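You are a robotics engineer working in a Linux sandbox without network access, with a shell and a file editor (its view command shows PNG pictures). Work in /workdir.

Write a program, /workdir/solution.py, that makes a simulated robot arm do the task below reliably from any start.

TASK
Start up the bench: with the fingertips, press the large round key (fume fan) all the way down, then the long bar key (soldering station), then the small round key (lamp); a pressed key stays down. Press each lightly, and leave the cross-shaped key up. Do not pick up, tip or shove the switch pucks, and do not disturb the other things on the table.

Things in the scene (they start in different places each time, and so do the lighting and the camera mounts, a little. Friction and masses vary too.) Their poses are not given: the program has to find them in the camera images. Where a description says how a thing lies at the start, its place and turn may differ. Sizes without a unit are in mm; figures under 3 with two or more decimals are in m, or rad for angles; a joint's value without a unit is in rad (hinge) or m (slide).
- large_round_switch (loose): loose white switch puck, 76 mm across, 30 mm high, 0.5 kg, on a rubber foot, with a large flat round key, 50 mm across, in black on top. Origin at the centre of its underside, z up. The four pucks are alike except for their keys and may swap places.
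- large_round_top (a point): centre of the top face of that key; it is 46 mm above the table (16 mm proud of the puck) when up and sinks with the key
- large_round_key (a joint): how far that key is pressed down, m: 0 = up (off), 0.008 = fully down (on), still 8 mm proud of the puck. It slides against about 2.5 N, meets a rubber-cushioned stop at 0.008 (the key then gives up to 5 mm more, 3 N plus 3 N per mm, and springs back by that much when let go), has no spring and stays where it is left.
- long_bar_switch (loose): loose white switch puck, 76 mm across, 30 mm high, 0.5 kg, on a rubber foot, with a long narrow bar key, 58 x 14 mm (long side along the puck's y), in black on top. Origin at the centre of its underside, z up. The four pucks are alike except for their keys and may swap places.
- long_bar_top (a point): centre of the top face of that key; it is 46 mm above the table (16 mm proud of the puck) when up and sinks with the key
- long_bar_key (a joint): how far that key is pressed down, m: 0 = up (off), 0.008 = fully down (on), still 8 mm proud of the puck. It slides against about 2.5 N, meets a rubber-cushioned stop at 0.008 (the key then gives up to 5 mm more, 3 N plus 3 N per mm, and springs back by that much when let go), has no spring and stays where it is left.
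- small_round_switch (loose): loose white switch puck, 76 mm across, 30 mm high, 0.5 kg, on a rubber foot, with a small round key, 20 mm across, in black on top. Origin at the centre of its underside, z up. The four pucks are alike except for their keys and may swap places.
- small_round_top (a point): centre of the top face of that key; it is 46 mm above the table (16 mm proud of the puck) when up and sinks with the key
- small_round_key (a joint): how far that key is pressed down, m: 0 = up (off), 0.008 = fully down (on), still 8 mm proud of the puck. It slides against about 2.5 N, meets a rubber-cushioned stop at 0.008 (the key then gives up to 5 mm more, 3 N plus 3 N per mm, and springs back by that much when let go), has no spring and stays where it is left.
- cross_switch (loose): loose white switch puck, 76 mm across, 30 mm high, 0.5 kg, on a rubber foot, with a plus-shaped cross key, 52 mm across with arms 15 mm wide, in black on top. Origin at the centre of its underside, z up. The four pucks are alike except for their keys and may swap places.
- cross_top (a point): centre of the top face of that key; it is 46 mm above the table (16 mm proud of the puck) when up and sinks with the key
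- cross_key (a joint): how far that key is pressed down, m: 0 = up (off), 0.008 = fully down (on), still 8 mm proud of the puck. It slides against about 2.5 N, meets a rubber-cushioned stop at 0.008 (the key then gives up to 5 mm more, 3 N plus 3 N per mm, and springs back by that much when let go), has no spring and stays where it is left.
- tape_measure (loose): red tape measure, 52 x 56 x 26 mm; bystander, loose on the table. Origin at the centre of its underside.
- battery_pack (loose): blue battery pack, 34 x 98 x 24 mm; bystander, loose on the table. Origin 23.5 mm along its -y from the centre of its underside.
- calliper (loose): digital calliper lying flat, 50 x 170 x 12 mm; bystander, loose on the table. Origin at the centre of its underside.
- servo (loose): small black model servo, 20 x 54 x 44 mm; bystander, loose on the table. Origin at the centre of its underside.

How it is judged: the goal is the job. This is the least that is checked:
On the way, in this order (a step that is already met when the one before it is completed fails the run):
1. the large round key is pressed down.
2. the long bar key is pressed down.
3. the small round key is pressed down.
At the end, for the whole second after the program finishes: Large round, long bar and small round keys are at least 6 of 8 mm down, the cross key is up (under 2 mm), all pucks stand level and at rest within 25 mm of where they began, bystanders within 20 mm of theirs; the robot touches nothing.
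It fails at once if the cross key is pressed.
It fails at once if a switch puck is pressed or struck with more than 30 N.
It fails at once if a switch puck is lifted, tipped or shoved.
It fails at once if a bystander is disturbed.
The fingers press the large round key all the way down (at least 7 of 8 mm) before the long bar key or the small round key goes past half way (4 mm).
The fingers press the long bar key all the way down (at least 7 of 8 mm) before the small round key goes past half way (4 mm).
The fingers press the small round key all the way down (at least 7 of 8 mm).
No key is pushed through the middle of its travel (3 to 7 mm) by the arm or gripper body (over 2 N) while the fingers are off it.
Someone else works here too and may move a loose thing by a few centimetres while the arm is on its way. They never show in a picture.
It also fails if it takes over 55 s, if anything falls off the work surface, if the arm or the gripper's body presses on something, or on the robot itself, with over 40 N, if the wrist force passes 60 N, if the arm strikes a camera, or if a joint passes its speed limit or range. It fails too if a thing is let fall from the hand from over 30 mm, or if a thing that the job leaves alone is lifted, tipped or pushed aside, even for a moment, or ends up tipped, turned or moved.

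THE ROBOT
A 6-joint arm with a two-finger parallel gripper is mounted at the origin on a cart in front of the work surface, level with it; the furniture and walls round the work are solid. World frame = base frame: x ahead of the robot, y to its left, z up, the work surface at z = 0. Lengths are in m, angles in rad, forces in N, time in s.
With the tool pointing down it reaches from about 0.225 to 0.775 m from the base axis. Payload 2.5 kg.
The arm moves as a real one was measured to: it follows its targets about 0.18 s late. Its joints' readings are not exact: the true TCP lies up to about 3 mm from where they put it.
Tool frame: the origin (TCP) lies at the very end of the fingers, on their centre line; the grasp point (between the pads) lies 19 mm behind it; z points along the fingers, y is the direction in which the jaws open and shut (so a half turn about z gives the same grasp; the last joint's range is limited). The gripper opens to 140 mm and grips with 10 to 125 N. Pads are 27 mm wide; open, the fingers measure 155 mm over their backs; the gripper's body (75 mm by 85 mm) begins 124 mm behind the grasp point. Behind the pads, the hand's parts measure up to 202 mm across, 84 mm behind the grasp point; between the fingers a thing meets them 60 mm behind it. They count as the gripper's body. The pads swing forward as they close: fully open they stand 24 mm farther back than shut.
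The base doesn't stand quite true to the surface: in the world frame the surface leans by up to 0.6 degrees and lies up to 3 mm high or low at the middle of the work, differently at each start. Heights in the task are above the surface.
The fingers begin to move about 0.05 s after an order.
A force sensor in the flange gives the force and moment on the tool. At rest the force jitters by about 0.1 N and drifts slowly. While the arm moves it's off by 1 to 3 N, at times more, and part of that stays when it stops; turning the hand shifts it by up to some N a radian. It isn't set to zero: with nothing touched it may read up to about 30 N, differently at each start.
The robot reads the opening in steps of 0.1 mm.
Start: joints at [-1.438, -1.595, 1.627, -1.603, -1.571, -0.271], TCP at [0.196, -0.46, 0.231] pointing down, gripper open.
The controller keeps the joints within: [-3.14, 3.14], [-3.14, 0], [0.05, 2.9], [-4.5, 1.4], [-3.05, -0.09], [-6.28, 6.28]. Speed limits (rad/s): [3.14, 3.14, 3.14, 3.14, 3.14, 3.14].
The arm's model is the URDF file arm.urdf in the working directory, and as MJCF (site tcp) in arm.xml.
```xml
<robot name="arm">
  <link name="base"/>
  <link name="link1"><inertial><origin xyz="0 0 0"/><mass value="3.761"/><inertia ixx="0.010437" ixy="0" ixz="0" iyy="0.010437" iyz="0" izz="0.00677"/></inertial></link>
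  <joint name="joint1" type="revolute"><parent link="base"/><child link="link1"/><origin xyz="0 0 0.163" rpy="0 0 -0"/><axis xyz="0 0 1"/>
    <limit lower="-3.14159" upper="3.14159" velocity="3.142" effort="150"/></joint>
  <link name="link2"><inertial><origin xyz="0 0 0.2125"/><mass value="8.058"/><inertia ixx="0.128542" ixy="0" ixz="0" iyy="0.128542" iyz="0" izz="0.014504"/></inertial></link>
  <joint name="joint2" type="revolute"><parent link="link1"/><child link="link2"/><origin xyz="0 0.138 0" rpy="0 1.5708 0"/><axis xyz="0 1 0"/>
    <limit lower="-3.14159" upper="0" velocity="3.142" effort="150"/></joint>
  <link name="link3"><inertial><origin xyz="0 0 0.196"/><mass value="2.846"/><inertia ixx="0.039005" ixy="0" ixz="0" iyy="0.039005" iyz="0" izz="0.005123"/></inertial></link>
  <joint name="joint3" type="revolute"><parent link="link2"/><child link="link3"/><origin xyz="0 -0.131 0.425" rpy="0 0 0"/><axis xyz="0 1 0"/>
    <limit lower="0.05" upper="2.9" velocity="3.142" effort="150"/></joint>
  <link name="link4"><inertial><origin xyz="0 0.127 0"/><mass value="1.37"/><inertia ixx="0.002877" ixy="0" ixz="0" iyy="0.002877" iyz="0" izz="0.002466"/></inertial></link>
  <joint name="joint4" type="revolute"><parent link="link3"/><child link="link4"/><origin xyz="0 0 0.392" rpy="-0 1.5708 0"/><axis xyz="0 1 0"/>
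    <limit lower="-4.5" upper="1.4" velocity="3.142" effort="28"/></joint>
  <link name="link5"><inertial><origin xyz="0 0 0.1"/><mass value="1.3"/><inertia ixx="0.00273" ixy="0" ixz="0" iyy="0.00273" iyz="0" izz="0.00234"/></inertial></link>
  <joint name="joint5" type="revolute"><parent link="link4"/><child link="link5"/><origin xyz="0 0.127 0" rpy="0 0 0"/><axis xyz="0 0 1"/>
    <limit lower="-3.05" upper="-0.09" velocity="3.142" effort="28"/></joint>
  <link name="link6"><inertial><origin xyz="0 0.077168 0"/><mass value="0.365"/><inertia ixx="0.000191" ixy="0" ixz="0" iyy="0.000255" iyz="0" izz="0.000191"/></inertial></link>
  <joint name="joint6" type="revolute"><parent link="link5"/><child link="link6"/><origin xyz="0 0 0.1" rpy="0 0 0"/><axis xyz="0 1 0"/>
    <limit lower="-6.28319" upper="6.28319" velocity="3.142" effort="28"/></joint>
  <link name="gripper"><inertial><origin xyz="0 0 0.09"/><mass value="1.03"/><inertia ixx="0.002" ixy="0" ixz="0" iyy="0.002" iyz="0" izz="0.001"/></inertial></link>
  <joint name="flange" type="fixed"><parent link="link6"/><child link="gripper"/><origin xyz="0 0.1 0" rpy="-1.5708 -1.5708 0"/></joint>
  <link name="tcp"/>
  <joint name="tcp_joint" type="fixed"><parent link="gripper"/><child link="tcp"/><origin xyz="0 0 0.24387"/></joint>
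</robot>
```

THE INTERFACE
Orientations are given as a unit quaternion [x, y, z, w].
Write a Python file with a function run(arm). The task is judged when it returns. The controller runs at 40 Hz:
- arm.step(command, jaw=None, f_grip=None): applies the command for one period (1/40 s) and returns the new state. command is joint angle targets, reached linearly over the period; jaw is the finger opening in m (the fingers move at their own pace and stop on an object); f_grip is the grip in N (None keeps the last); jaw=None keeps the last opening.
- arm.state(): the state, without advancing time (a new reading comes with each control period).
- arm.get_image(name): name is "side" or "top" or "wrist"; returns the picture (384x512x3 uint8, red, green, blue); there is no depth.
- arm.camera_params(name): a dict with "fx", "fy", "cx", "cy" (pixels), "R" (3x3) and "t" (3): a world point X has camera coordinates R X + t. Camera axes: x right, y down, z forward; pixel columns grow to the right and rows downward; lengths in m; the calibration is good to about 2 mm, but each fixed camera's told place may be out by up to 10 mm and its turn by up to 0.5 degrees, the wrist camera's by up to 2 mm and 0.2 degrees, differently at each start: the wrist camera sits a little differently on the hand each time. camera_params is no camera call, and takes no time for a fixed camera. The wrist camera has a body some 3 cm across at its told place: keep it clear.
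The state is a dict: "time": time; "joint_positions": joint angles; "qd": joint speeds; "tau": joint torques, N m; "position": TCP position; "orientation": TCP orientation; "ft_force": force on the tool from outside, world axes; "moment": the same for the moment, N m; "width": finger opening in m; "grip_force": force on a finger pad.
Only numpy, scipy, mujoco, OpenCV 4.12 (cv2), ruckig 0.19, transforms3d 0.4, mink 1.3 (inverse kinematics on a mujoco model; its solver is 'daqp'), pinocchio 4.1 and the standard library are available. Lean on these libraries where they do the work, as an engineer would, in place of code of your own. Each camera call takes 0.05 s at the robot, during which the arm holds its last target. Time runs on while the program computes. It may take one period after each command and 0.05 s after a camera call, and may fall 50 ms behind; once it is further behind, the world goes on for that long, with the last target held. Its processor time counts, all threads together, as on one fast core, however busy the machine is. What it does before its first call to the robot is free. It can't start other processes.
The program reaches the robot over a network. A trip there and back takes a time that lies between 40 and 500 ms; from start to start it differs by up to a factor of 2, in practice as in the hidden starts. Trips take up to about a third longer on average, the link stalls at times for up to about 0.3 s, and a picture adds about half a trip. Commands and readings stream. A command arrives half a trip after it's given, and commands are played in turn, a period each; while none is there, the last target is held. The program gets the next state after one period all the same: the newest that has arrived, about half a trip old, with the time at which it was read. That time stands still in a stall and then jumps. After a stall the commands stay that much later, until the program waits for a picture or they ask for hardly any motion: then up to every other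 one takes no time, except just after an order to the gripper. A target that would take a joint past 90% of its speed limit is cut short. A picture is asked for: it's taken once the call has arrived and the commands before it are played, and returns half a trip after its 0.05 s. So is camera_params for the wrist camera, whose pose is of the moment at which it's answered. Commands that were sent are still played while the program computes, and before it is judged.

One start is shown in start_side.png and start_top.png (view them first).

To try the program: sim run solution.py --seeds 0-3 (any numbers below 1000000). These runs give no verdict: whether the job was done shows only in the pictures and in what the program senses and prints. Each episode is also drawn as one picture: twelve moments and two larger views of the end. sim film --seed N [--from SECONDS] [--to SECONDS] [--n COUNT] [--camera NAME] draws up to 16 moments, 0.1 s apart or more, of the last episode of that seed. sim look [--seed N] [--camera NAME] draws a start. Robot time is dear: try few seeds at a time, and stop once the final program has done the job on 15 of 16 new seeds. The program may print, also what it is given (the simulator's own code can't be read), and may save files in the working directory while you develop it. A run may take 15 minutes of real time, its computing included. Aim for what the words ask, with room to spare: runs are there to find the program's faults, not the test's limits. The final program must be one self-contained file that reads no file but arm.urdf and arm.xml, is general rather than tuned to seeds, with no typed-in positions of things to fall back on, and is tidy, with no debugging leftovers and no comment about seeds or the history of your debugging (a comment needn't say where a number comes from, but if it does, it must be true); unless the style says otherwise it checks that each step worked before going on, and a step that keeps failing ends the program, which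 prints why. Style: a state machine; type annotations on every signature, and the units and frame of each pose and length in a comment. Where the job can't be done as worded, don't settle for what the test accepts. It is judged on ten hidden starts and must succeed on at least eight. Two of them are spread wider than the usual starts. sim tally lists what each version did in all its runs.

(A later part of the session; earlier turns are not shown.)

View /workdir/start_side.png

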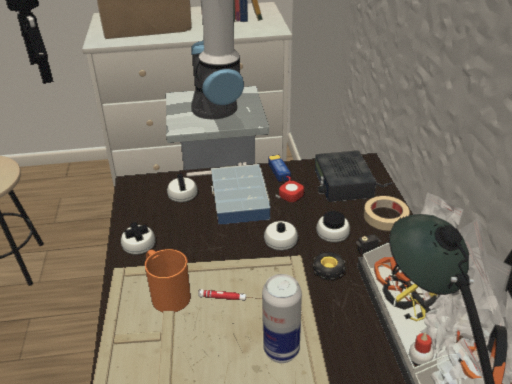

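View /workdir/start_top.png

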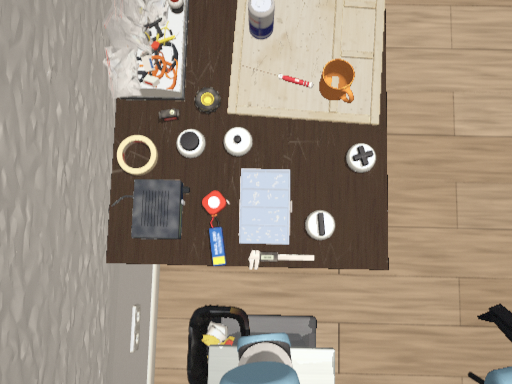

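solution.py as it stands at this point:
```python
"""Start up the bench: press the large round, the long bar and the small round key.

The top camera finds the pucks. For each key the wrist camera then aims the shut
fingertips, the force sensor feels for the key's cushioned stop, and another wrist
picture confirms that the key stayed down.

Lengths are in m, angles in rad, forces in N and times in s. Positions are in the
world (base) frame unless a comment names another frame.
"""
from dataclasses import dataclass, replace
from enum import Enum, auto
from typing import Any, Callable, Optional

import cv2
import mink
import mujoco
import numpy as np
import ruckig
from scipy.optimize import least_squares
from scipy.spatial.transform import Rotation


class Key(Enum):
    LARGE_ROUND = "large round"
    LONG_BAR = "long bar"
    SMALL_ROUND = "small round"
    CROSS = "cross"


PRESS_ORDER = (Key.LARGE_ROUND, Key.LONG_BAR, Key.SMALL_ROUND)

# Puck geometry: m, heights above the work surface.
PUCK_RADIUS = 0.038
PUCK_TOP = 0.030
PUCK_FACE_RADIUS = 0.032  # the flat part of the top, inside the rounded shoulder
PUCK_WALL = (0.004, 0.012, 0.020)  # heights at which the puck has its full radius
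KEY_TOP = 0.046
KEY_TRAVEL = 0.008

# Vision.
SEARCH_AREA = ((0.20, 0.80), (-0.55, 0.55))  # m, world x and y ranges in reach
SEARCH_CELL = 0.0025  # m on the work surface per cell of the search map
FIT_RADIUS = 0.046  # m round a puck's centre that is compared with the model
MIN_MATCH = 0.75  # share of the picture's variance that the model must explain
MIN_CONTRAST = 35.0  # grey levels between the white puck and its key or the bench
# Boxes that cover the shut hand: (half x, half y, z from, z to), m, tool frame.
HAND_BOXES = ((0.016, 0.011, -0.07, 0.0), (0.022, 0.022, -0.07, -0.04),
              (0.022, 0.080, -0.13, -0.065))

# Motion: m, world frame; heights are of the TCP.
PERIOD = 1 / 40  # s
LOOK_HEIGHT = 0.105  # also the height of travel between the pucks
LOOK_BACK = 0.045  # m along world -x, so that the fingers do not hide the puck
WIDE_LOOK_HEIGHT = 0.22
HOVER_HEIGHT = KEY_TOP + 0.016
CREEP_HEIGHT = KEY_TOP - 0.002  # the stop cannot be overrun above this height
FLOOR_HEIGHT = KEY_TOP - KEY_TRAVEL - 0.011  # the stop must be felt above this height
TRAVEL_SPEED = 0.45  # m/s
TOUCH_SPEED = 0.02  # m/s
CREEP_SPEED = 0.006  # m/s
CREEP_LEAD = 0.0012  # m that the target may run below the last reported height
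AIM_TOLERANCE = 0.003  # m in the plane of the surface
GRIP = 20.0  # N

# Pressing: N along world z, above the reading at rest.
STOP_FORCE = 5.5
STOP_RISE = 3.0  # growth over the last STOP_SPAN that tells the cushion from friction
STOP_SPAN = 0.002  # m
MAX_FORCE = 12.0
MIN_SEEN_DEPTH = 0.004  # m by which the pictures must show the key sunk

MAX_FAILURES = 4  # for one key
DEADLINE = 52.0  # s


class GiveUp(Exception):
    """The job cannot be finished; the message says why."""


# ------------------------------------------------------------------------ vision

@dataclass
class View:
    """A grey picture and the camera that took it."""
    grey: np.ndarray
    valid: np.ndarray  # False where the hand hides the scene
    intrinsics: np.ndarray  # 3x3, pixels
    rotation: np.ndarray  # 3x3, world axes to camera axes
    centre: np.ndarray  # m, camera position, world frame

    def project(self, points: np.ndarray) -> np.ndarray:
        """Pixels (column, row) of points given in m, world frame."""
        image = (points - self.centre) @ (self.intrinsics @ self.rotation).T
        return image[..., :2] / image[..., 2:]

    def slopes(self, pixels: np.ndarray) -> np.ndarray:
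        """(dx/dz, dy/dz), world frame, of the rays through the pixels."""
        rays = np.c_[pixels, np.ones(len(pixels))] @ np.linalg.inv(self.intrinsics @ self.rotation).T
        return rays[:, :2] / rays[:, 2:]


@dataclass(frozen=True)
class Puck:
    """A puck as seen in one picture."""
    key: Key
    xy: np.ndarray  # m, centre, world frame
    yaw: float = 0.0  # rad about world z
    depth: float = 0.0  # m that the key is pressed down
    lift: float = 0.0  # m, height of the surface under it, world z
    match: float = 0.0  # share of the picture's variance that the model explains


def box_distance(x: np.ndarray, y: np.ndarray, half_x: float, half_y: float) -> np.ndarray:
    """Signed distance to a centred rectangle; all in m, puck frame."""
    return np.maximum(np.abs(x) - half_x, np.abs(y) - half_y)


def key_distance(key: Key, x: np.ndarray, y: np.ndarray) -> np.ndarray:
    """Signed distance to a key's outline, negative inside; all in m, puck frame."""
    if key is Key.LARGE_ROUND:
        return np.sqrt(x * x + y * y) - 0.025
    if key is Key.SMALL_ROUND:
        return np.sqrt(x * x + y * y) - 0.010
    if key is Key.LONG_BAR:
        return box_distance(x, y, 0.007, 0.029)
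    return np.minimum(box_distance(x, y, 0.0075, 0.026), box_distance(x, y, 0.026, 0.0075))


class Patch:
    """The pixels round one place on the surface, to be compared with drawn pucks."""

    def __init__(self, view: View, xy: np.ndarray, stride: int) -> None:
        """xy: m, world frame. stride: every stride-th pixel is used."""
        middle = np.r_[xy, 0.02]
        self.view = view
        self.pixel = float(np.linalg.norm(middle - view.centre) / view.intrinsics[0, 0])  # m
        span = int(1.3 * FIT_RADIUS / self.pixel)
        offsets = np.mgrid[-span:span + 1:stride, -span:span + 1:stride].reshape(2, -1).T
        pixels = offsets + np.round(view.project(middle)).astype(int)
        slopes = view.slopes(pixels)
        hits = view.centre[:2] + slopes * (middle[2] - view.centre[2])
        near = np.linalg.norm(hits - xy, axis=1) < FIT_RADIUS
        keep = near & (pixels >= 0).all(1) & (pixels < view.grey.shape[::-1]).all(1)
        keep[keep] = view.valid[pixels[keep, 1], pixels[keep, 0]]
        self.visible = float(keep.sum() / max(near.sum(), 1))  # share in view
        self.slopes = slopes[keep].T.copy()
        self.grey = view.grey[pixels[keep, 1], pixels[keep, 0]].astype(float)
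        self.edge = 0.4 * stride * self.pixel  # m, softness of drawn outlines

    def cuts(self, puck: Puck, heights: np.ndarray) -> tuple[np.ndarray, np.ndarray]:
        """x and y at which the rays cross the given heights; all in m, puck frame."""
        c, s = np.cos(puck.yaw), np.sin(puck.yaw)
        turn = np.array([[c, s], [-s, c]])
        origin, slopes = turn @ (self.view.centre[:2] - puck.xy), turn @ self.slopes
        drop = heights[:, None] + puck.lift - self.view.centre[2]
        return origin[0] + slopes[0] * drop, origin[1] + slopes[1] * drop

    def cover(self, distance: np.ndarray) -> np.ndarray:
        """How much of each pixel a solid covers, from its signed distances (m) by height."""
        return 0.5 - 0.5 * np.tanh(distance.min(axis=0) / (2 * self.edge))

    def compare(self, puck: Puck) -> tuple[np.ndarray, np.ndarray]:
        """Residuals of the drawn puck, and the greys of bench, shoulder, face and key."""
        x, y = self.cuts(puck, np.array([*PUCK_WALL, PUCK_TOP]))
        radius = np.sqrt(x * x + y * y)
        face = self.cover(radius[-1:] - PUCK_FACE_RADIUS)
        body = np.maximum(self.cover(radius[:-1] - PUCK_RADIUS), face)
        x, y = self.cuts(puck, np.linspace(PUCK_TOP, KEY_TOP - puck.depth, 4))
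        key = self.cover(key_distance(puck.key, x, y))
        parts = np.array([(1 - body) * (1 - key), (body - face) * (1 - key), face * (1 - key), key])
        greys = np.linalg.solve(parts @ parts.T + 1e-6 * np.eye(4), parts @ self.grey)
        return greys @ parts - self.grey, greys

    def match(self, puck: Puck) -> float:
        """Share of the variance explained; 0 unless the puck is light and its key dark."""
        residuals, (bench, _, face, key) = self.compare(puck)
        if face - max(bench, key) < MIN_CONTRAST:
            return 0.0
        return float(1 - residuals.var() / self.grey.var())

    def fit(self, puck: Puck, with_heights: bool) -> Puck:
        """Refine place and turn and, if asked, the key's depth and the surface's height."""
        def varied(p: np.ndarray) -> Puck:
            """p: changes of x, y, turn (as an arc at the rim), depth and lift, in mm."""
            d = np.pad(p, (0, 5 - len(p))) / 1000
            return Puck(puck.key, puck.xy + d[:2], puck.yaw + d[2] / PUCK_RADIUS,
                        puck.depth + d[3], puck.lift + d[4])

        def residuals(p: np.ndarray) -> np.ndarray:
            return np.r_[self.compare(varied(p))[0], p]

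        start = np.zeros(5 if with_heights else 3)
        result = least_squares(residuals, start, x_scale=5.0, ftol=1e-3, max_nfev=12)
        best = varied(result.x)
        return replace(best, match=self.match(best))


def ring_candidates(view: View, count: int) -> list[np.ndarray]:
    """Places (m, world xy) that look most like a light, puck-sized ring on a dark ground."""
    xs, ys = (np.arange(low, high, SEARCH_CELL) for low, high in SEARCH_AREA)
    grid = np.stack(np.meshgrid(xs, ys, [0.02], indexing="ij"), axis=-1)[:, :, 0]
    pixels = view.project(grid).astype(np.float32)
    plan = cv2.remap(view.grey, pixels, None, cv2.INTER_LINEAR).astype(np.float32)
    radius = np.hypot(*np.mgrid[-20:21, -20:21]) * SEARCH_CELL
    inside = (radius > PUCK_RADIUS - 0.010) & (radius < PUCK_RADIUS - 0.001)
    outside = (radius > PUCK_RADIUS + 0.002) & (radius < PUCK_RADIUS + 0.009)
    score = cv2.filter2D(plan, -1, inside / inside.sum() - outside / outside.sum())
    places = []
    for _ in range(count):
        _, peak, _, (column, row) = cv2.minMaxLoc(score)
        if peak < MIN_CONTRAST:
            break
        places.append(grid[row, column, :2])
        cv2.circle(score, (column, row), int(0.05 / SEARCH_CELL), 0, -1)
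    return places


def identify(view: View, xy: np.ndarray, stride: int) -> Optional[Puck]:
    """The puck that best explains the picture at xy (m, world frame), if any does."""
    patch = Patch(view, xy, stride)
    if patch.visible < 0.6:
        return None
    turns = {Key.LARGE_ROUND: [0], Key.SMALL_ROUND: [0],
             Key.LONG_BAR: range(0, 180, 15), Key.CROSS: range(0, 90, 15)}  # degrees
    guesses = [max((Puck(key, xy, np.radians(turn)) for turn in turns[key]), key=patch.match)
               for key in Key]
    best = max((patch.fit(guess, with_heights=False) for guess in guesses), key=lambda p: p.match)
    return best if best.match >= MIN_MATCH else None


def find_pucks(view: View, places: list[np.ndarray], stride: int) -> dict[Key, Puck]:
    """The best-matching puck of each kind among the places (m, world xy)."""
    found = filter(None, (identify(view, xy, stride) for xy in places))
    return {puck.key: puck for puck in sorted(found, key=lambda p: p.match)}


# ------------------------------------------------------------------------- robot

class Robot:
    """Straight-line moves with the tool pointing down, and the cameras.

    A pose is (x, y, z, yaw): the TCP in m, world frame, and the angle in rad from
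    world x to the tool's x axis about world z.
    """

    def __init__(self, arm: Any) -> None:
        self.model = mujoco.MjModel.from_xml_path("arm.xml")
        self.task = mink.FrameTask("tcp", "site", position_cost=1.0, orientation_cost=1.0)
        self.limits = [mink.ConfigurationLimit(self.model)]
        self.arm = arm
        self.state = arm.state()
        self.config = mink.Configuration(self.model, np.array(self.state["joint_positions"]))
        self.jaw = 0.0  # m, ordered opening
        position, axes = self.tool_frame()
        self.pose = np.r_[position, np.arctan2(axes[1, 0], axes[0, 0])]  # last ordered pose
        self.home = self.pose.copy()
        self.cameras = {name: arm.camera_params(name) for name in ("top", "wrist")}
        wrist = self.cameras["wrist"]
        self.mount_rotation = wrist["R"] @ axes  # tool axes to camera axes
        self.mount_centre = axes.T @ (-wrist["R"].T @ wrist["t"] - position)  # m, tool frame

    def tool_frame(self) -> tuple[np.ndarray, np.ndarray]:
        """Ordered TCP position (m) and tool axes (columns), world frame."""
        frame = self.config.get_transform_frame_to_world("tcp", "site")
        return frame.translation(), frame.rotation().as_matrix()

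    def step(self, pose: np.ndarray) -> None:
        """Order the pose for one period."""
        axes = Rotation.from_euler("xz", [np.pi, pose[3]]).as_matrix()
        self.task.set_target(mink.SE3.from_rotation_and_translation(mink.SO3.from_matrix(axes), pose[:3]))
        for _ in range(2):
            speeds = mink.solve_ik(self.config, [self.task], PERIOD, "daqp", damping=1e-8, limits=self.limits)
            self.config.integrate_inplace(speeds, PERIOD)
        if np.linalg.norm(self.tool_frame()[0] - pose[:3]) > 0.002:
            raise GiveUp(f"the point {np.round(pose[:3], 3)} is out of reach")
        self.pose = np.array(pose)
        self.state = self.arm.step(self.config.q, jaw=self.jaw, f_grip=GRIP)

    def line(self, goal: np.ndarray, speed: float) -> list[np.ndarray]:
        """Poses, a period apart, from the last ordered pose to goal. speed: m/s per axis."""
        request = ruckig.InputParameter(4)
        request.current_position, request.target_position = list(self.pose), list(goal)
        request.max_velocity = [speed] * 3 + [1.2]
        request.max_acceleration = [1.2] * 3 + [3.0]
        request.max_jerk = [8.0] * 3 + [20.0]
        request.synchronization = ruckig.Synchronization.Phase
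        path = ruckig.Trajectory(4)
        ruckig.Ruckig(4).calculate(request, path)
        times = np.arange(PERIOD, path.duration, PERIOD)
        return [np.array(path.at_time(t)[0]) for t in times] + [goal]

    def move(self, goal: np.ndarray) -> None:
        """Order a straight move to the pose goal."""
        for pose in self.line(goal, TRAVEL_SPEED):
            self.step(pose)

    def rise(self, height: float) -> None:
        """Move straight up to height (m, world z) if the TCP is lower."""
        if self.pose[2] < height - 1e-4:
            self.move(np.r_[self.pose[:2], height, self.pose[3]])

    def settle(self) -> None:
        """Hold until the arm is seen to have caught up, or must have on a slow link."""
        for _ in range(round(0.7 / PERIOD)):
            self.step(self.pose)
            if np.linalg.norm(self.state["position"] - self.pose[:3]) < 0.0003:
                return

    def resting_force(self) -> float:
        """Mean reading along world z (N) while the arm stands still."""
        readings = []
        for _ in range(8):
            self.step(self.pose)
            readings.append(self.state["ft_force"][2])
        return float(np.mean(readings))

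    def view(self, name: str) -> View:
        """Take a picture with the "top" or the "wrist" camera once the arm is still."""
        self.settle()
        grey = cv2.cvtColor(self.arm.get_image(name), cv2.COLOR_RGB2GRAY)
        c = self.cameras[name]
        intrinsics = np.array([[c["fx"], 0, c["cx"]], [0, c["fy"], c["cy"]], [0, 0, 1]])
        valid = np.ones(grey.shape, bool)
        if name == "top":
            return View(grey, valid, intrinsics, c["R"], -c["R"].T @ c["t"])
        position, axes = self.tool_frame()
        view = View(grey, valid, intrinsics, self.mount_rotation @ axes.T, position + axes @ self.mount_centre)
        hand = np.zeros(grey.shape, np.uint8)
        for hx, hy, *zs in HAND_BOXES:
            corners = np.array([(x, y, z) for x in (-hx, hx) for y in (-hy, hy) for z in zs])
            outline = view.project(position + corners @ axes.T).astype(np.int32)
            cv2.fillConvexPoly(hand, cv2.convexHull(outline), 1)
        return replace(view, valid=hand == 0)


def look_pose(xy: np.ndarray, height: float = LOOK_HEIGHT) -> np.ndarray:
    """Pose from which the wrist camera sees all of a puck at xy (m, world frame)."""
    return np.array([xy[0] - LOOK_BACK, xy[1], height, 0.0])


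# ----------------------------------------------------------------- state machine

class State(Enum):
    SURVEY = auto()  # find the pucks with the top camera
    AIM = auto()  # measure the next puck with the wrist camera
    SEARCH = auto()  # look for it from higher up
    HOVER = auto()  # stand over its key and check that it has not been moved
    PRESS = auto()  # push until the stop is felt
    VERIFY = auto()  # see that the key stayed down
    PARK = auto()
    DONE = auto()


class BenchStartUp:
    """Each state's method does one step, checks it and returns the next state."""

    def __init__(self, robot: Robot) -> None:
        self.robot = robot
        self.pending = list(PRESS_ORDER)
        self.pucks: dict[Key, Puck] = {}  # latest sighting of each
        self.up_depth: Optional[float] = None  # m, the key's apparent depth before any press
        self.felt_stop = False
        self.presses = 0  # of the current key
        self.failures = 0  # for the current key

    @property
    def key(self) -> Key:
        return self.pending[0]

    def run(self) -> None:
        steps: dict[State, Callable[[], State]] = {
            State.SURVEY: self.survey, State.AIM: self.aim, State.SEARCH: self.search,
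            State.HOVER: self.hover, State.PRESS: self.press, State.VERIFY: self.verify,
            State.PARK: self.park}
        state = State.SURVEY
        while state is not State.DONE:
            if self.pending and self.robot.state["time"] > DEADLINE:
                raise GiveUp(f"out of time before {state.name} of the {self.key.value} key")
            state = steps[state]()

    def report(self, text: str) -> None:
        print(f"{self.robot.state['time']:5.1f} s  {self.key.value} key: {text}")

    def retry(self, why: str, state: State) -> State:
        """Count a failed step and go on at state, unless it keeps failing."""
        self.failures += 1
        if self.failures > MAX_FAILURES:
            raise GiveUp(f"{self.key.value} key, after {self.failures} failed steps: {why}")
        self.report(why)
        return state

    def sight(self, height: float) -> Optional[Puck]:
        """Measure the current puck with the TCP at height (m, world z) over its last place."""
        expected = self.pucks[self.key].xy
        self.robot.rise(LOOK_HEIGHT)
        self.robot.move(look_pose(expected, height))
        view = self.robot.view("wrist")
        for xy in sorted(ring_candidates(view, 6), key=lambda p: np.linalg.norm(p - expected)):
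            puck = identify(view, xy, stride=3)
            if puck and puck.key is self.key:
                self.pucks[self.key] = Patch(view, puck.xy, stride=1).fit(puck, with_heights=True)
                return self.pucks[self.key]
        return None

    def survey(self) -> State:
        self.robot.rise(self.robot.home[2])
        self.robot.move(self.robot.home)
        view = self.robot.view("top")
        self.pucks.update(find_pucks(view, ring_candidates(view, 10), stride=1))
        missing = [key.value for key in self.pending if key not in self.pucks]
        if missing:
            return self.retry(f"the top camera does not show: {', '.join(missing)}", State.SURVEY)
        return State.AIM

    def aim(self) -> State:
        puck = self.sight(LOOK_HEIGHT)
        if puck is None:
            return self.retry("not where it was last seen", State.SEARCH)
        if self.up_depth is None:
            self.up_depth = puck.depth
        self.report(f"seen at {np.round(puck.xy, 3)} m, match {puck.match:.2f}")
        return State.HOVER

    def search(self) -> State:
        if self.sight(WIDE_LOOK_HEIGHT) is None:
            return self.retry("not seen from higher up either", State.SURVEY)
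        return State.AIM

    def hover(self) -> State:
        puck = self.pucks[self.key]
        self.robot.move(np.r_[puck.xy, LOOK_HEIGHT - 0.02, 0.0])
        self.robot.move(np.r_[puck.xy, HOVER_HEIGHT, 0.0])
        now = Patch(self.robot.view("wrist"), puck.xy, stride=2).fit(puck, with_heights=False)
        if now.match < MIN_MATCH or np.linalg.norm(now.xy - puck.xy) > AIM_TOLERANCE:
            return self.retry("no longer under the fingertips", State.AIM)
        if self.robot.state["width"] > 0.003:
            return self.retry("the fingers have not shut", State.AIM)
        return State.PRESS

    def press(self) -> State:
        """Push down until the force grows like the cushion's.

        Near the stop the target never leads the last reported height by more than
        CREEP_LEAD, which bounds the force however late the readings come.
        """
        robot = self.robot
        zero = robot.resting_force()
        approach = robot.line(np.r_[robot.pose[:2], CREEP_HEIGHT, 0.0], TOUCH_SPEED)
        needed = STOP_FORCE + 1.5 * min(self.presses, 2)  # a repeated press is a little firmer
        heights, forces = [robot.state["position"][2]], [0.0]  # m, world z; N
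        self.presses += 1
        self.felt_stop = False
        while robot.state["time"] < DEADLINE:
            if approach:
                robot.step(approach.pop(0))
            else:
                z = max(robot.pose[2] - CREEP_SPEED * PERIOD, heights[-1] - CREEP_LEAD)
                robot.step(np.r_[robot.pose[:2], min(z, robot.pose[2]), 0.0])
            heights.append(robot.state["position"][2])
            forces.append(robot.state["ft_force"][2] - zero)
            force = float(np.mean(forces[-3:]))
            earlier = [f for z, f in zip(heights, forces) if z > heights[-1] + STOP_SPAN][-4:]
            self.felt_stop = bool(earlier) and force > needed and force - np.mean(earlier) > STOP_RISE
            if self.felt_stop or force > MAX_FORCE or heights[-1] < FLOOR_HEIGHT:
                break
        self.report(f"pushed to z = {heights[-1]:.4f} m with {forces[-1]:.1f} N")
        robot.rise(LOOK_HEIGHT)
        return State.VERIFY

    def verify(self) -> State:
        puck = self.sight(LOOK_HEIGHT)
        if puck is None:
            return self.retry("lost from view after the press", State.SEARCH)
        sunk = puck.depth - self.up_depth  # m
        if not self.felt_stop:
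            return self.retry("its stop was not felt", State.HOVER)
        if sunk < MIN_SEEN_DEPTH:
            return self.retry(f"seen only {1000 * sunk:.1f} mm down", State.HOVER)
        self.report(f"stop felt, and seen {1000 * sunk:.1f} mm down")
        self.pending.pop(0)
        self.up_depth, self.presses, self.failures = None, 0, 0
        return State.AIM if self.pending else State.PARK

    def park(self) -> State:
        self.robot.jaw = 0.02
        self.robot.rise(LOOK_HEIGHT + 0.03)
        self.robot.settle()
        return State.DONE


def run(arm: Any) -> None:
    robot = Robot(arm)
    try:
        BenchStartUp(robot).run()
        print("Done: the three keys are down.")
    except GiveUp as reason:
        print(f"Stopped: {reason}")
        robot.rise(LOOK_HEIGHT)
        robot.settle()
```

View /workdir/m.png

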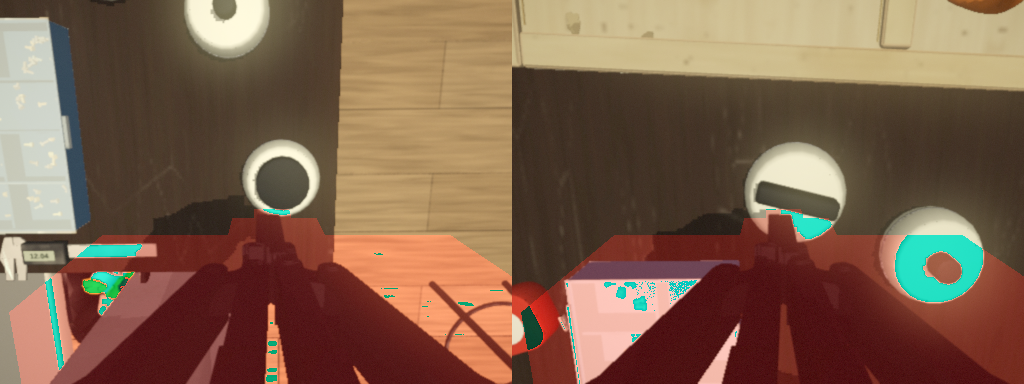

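```bash
cd /workdir; python - <<'E'
s=open('solution.py').read()
s=s.replace("""(0.022, 0.022, -0.07, -0.04),
              (0.022, 0.080, -0.13, -0.065))""","""(0.016, 0.022, -0.07, -0.05),
              (0.016, 0.080, -0.13, -0.07))""").replace("ring_candidates(view, 6)","ring_candidates(view, 8)")
open('solution.py','w').write(s)
E
sim run solution.py --seeds 0-3
```

```text
seed 0: ran (27.82 s, 0.23 s of it while the program computed)
  peaks (forces smoothed over 0.04 s; joint_speed as a share of its limit): {'wrist_N': 7.38, 'joint_speed': 0.34}
  printed:
      2.5 s  large round key: seen at [ 0.637 -0.153] m, match 0.94
      7.4 s  large round key: pushed to z = 0.0394 m with 5.7 N
      9.1 s  large round key: stop felt, and seen 8.6 mm down
     10.5 s  long bar key: seen at [ 0.524 -0.102] m, match 0.95
     15.2 s  long bar key: pushed to z = 0.0396 m with 6.0 N
     16.9 s  long bar key: stop felt, and seen 8.6 mm down
     18.8 s  small round key: seen at [0.646 0.247] m, match 0.93
     23.3 s  small round key: pushed to z = 0.0416 m with 5.7 N
     25.2 s  small round key: stop felt, and seen 8.6 mm down
    Done: the three keys are down.
seed 1: ran (28.91 s, 0.23 s of it while the program computed)
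  peaks (forces smoothed over 0.04 s; joint_speed as a share of its limit): {'wrist_N': 7.61, 'joint_speed': 0.28}
  printed:
      2.4 s  large round key: seen at [ 0.458 -0.235] m, match 0.96
      7.3 s  large round key: pushed to z = 0.0386 m with 6.4 N
      9.0 s  large round key: stop felt, and seen 7.8 mm down
     10.6 s  long bar key: seen at [ 0.662 -0.077] m, match 0.97
     16.2 s  long bar key: pushed to z = 0.0367 m with 6.0 N
     17.9 s  long bar key: stop felt, and seen 10.3 mm down
     19.3 s  small round key: seen at [ 0.611 -0.185] m, match 0.98
     24.7 s  small round key: pushed to z = 0.0374 m with 6.0 N
     26.4 s  small round key: stop felt, and seen 6.4 mm down
    Done: the three keys are down.
seed 2: ran (29.93 s, 0.52 s of it while the program computed)
  peaks (forces smoothed over 0.04 s; joint_speed as a share of its limit): {'wrist_N': 7.85, 'joint_speed': 0.36}
  printed:
      2.9 s  large round key: seen at [ 0.591 -0.101] m, match 0.91
      8.6 s  large round key: pushed to z = 0.0360 m with 5.5 N
     10.3 s  large round key: stop felt, and seen 7.4 mm down
     11.9 s  long bar key: seen at [0.684 0.098] m, match 0.93
     17.3 s  long bar key: pushed to z = 0.0377 m with 5.9 N
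     19.1 s  long bar key: stop felt, and seen 6.8 mm down
     20.6 s  small round key: seen at [0.644 0.229] m, match 0.95
     25.7 s  small round key: pushed to z = 0.0387 m with 6.1 N
     27.5 s  small round key: stop felt, and seen 7.5 mm down
    Done: the three keys are down.
seed 3: ran (33.22 s, 0.4 s of it while the program computed)
  peaks (forces smoothed over 0.04 s; joint_speed as a share of its limit): {'wrist_N': 7.43, 'joint_speed': 0.25}
  printed:
      2.6 s  large round key: seen at [ 0.555 -0.244] m, match 0.82
      9.4 s  large round key: pushed to z = 0.0344 m with 5.8 N
     11.1 s  large round key: stop felt, and seen 7.2 mm down
     12.7 s  long bar key: seen at [ 0.676 -0.108] m, match 0.77
     19.3 s  long bar key: pushed to z = 0.0361 m with 6.4 N
     21.0 s  long bar key: stop felt, and seen 7.0 mm down
     22.8 s  small round key: seen at [0.664 0.171] m, match 0.77
     29.0 s  small round key: pushed to z = 0.0367 m with 5.9 N
     30.7 s  small round key: stop felt, and seen 9.5 mm down
    Done: the three keys are down.
seed 0 drawn, picture: /workdir/pics/film_6_0.png
seed 1 drawn, picture: /workdir/pics/film_6_1.png
seed 2 drawn, picture: /workdir/pics/film_6_2.png
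seed 3 drawn, picture: /workdir/pics/film_6_3.png
4 run
```

```bash
cd /workdir; sim film --seed 3 --camera wrist --from 2.4 --to 31 --n 12
```

View /workdir/pics/film_6_3.png

```text
picture: /workdir/pics/part_0_3.png
```

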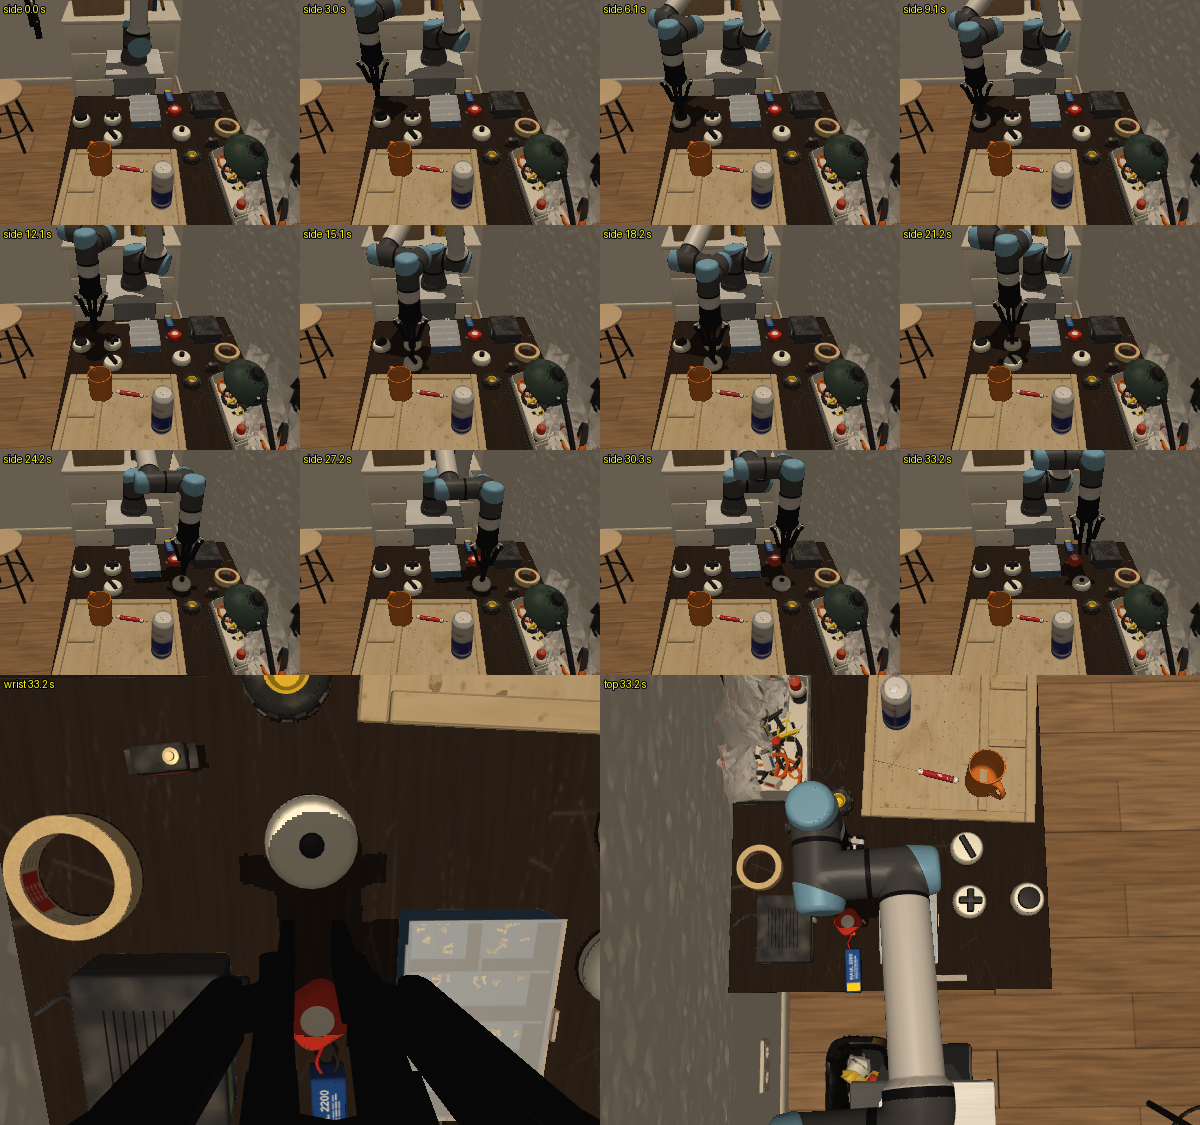

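```bash
cd /workdir; cat > tail_dump.py <<'E'

import pickle, os, time as _t
_views=[]; _v=Robot.view; _run=run
def _view(self,name):
    v=_v(self,name); _views.append((name,self.pose.copy(),dict(v.__dict__))); return v
Robot.view=_view
def run(arm):
    _run(arm)
    tag='%d'%(abs(_views[0][2]['centre'][0])*1e7)
    pickle.dump(_views,open(f'd/v_{tag}.pkl','wb')); print(tag)
E
cat solution.py tail_dump.py > dump.py; sim run dump.py --seeds 3-7 | grep -v drawn
python -c "
import pickle,glob,cv2,numpy as np
rows=[]
for f in sorted(glob.glob('d/v_*')):
    V=pickle.load(open(f,'rb')); r=[v[2]['grey'][90:270,180:360] for v in V[1:10]]
    r+=[r[0]*0]*(9-len(r)); rows.append(np.hstack(r))
cv2.imwrite('m.png',np.vstack(rows))"
```

View /workdir/m.png

```text
seed 3: ran (33.02 s, 0.28 s of it while the program computed)
  peaks (forces smoothed over 0.04 s; joint_speed as a share of its limit): {'wrist_N': 7.31, 'joint_speed': 0.25}
  printed:
      2.6 s  large round key: seen at [ 0.555 -0.244] m, match 0.82
      9.3 s  large round key: pushed to z = 0.0344 m with 5.8 N
     11.0 s  large round key: stop felt, and seen 7.3 mm down
     12.5 s  long bar key: seen at [ 0.676 -0.108] m, match 0.77
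     19.0 s  long bar key: pushed to z = 0.0362 m with 6.0 N
     20.7 s  long bar key: stop felt, and seen 7.0 mm down
     22.6 s  small round key: seen at [0.664 0.171] m, match 0.77
     28.7 s  small round key: pushed to z = 0.0368 m with 5.7 N
     30.4 s  small round key: stop felt, and seen 9.6 mm down
    Done: the three keys are down.
    3475112
seed 4: ran (29.17 s, 0.3 s of it while the program computed)
  peaks (forces smoothed over 0.04 s; joint_speed as a share of its limit): {'wrist_N': 7.92, 'joint_speed': 0.31}
  printed:
      2.7 s  large round key: seen at [ 0.453 -0.218] m, match 0.98
      7.5 s  large round key: pushed to z = 0.0417 m with 5.9 N
      9.2 s  large round key: stop felt, and seen 6.8 mm down
     10.9 s  long bar key: seen at [ 0.677 -0.019] m, match 0.98
     16.2 s  long bar key: pushed to z = 0.0402 m with 5.7 N
     17.9 s  long bar key: stop felt, and seen 6.6 mm down
     19.5 s  small round key: seen at [0.655 0.139] m, match 0.98
     24.8 s  small round key: pushed to z = 0.0400 m with 5.9 N
     26.5 s  small round key: stop felt, and seen 5.5 mm down
    Done: the three keys are down.
    3675388
seed 5: ran (33.17 s, 0.34 s of it while the program computed)
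  peaks (forces smoothed over 0.04 s; joint_speed as a share of its limit): {'wrist_N': 7.59, 'joint_speed': 0.42}
  printed:
      3.4 s  large round key: seen at [0.663 0.216] m, match 0.90
      9.1 s  large round key: pushed to z = 0.0384 m with 5.9 N
     10.9 s  large round key: stop felt, and seen 9.5 mm down
     12.8 s  long bar key: seen at [ 0.669 -0.127] m, match 0.95
     19.2 s  long bar key: pushed to z = 0.0356 m with 6.1 N
     20.9 s  long bar key: stop felt, and seen 8.8 mm down
     22.6 s  small round key: seen at [ 0.446 -0.166] m, match 0.96
     28.9 s  small round key: pushed to z = 0.0351 m with 5.8 N
     30.6 s  small round key: stop felt, and seen 7.3 mm down
    Done: the three keys are down.
    3355545
seed 6: ran (30.96 s, 0.14 s of it while the program computed)
  peaks (forces smoothed over 0.04 s; joint_speed as a share of its limit): {'wrist_N': 7.63, 'joint_speed': 0.42}
  printed:
      2.9 s  large round key: seen at [0.68  0.087] m, match 0.97
      8.1 s  large round key: pushed to z = 0.0396 m with 6.0 N
      9.8 s  large round key: stop felt, and seen 7.9 mm down
     11.9 s  long bar key: seen at [ 0.658 -0.229] m, match 0.98
     17.6 s  long bar key: pushed to z = 0.0390 m with 5.8 N
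     19.3 s  long bar key: stop felt, and seen 8.1 mm down
     21.6 s  small round key: seen at [0.62  0.202] m, match 0.98
     26.7 s  small round key: pushed to z = 0.0400 m with 5.7 N
     28.4 s  small round key: stop felt, and seen 8.8 mm down
    Done: the three keys are down.
    3511684
seed 7: ran (31.19 s, 0.4 s of it while the program computed)
  peaks (forces smoothed over 0.04 s; joint_speed as a share of its limit): {'wrist_N': 7.62, 'joint_speed': 0.42}
  printed:
      3.1 s  large round key: seen at [0.68 0.09] m, match 0.91
      8.2 s  large round key: pushed to z = 0.0401 m with 5.7 N
      9.9 s  large round key: stop felt, and seen 8.8 mm down
     11.8 s  long bar key: seen at [ 0.557 -0.192] m, match 0.92
     17.7 s  long bar key: pushed to z = 0.0371 m with 5.6 N
     19.4 s  long bar key: stop felt, and seen 8.9 mm down
     20.9 s  small round key: seen at [ 0.433 -0.219] m, match 0.92
     26.9 s  small round key: pushed to z = 0.0364 m with 5.9 N
     28.6 s  small round key: stop felt, and seen 9.0 mm down
    Done: the three keys are down.
    3506029
5 run
```

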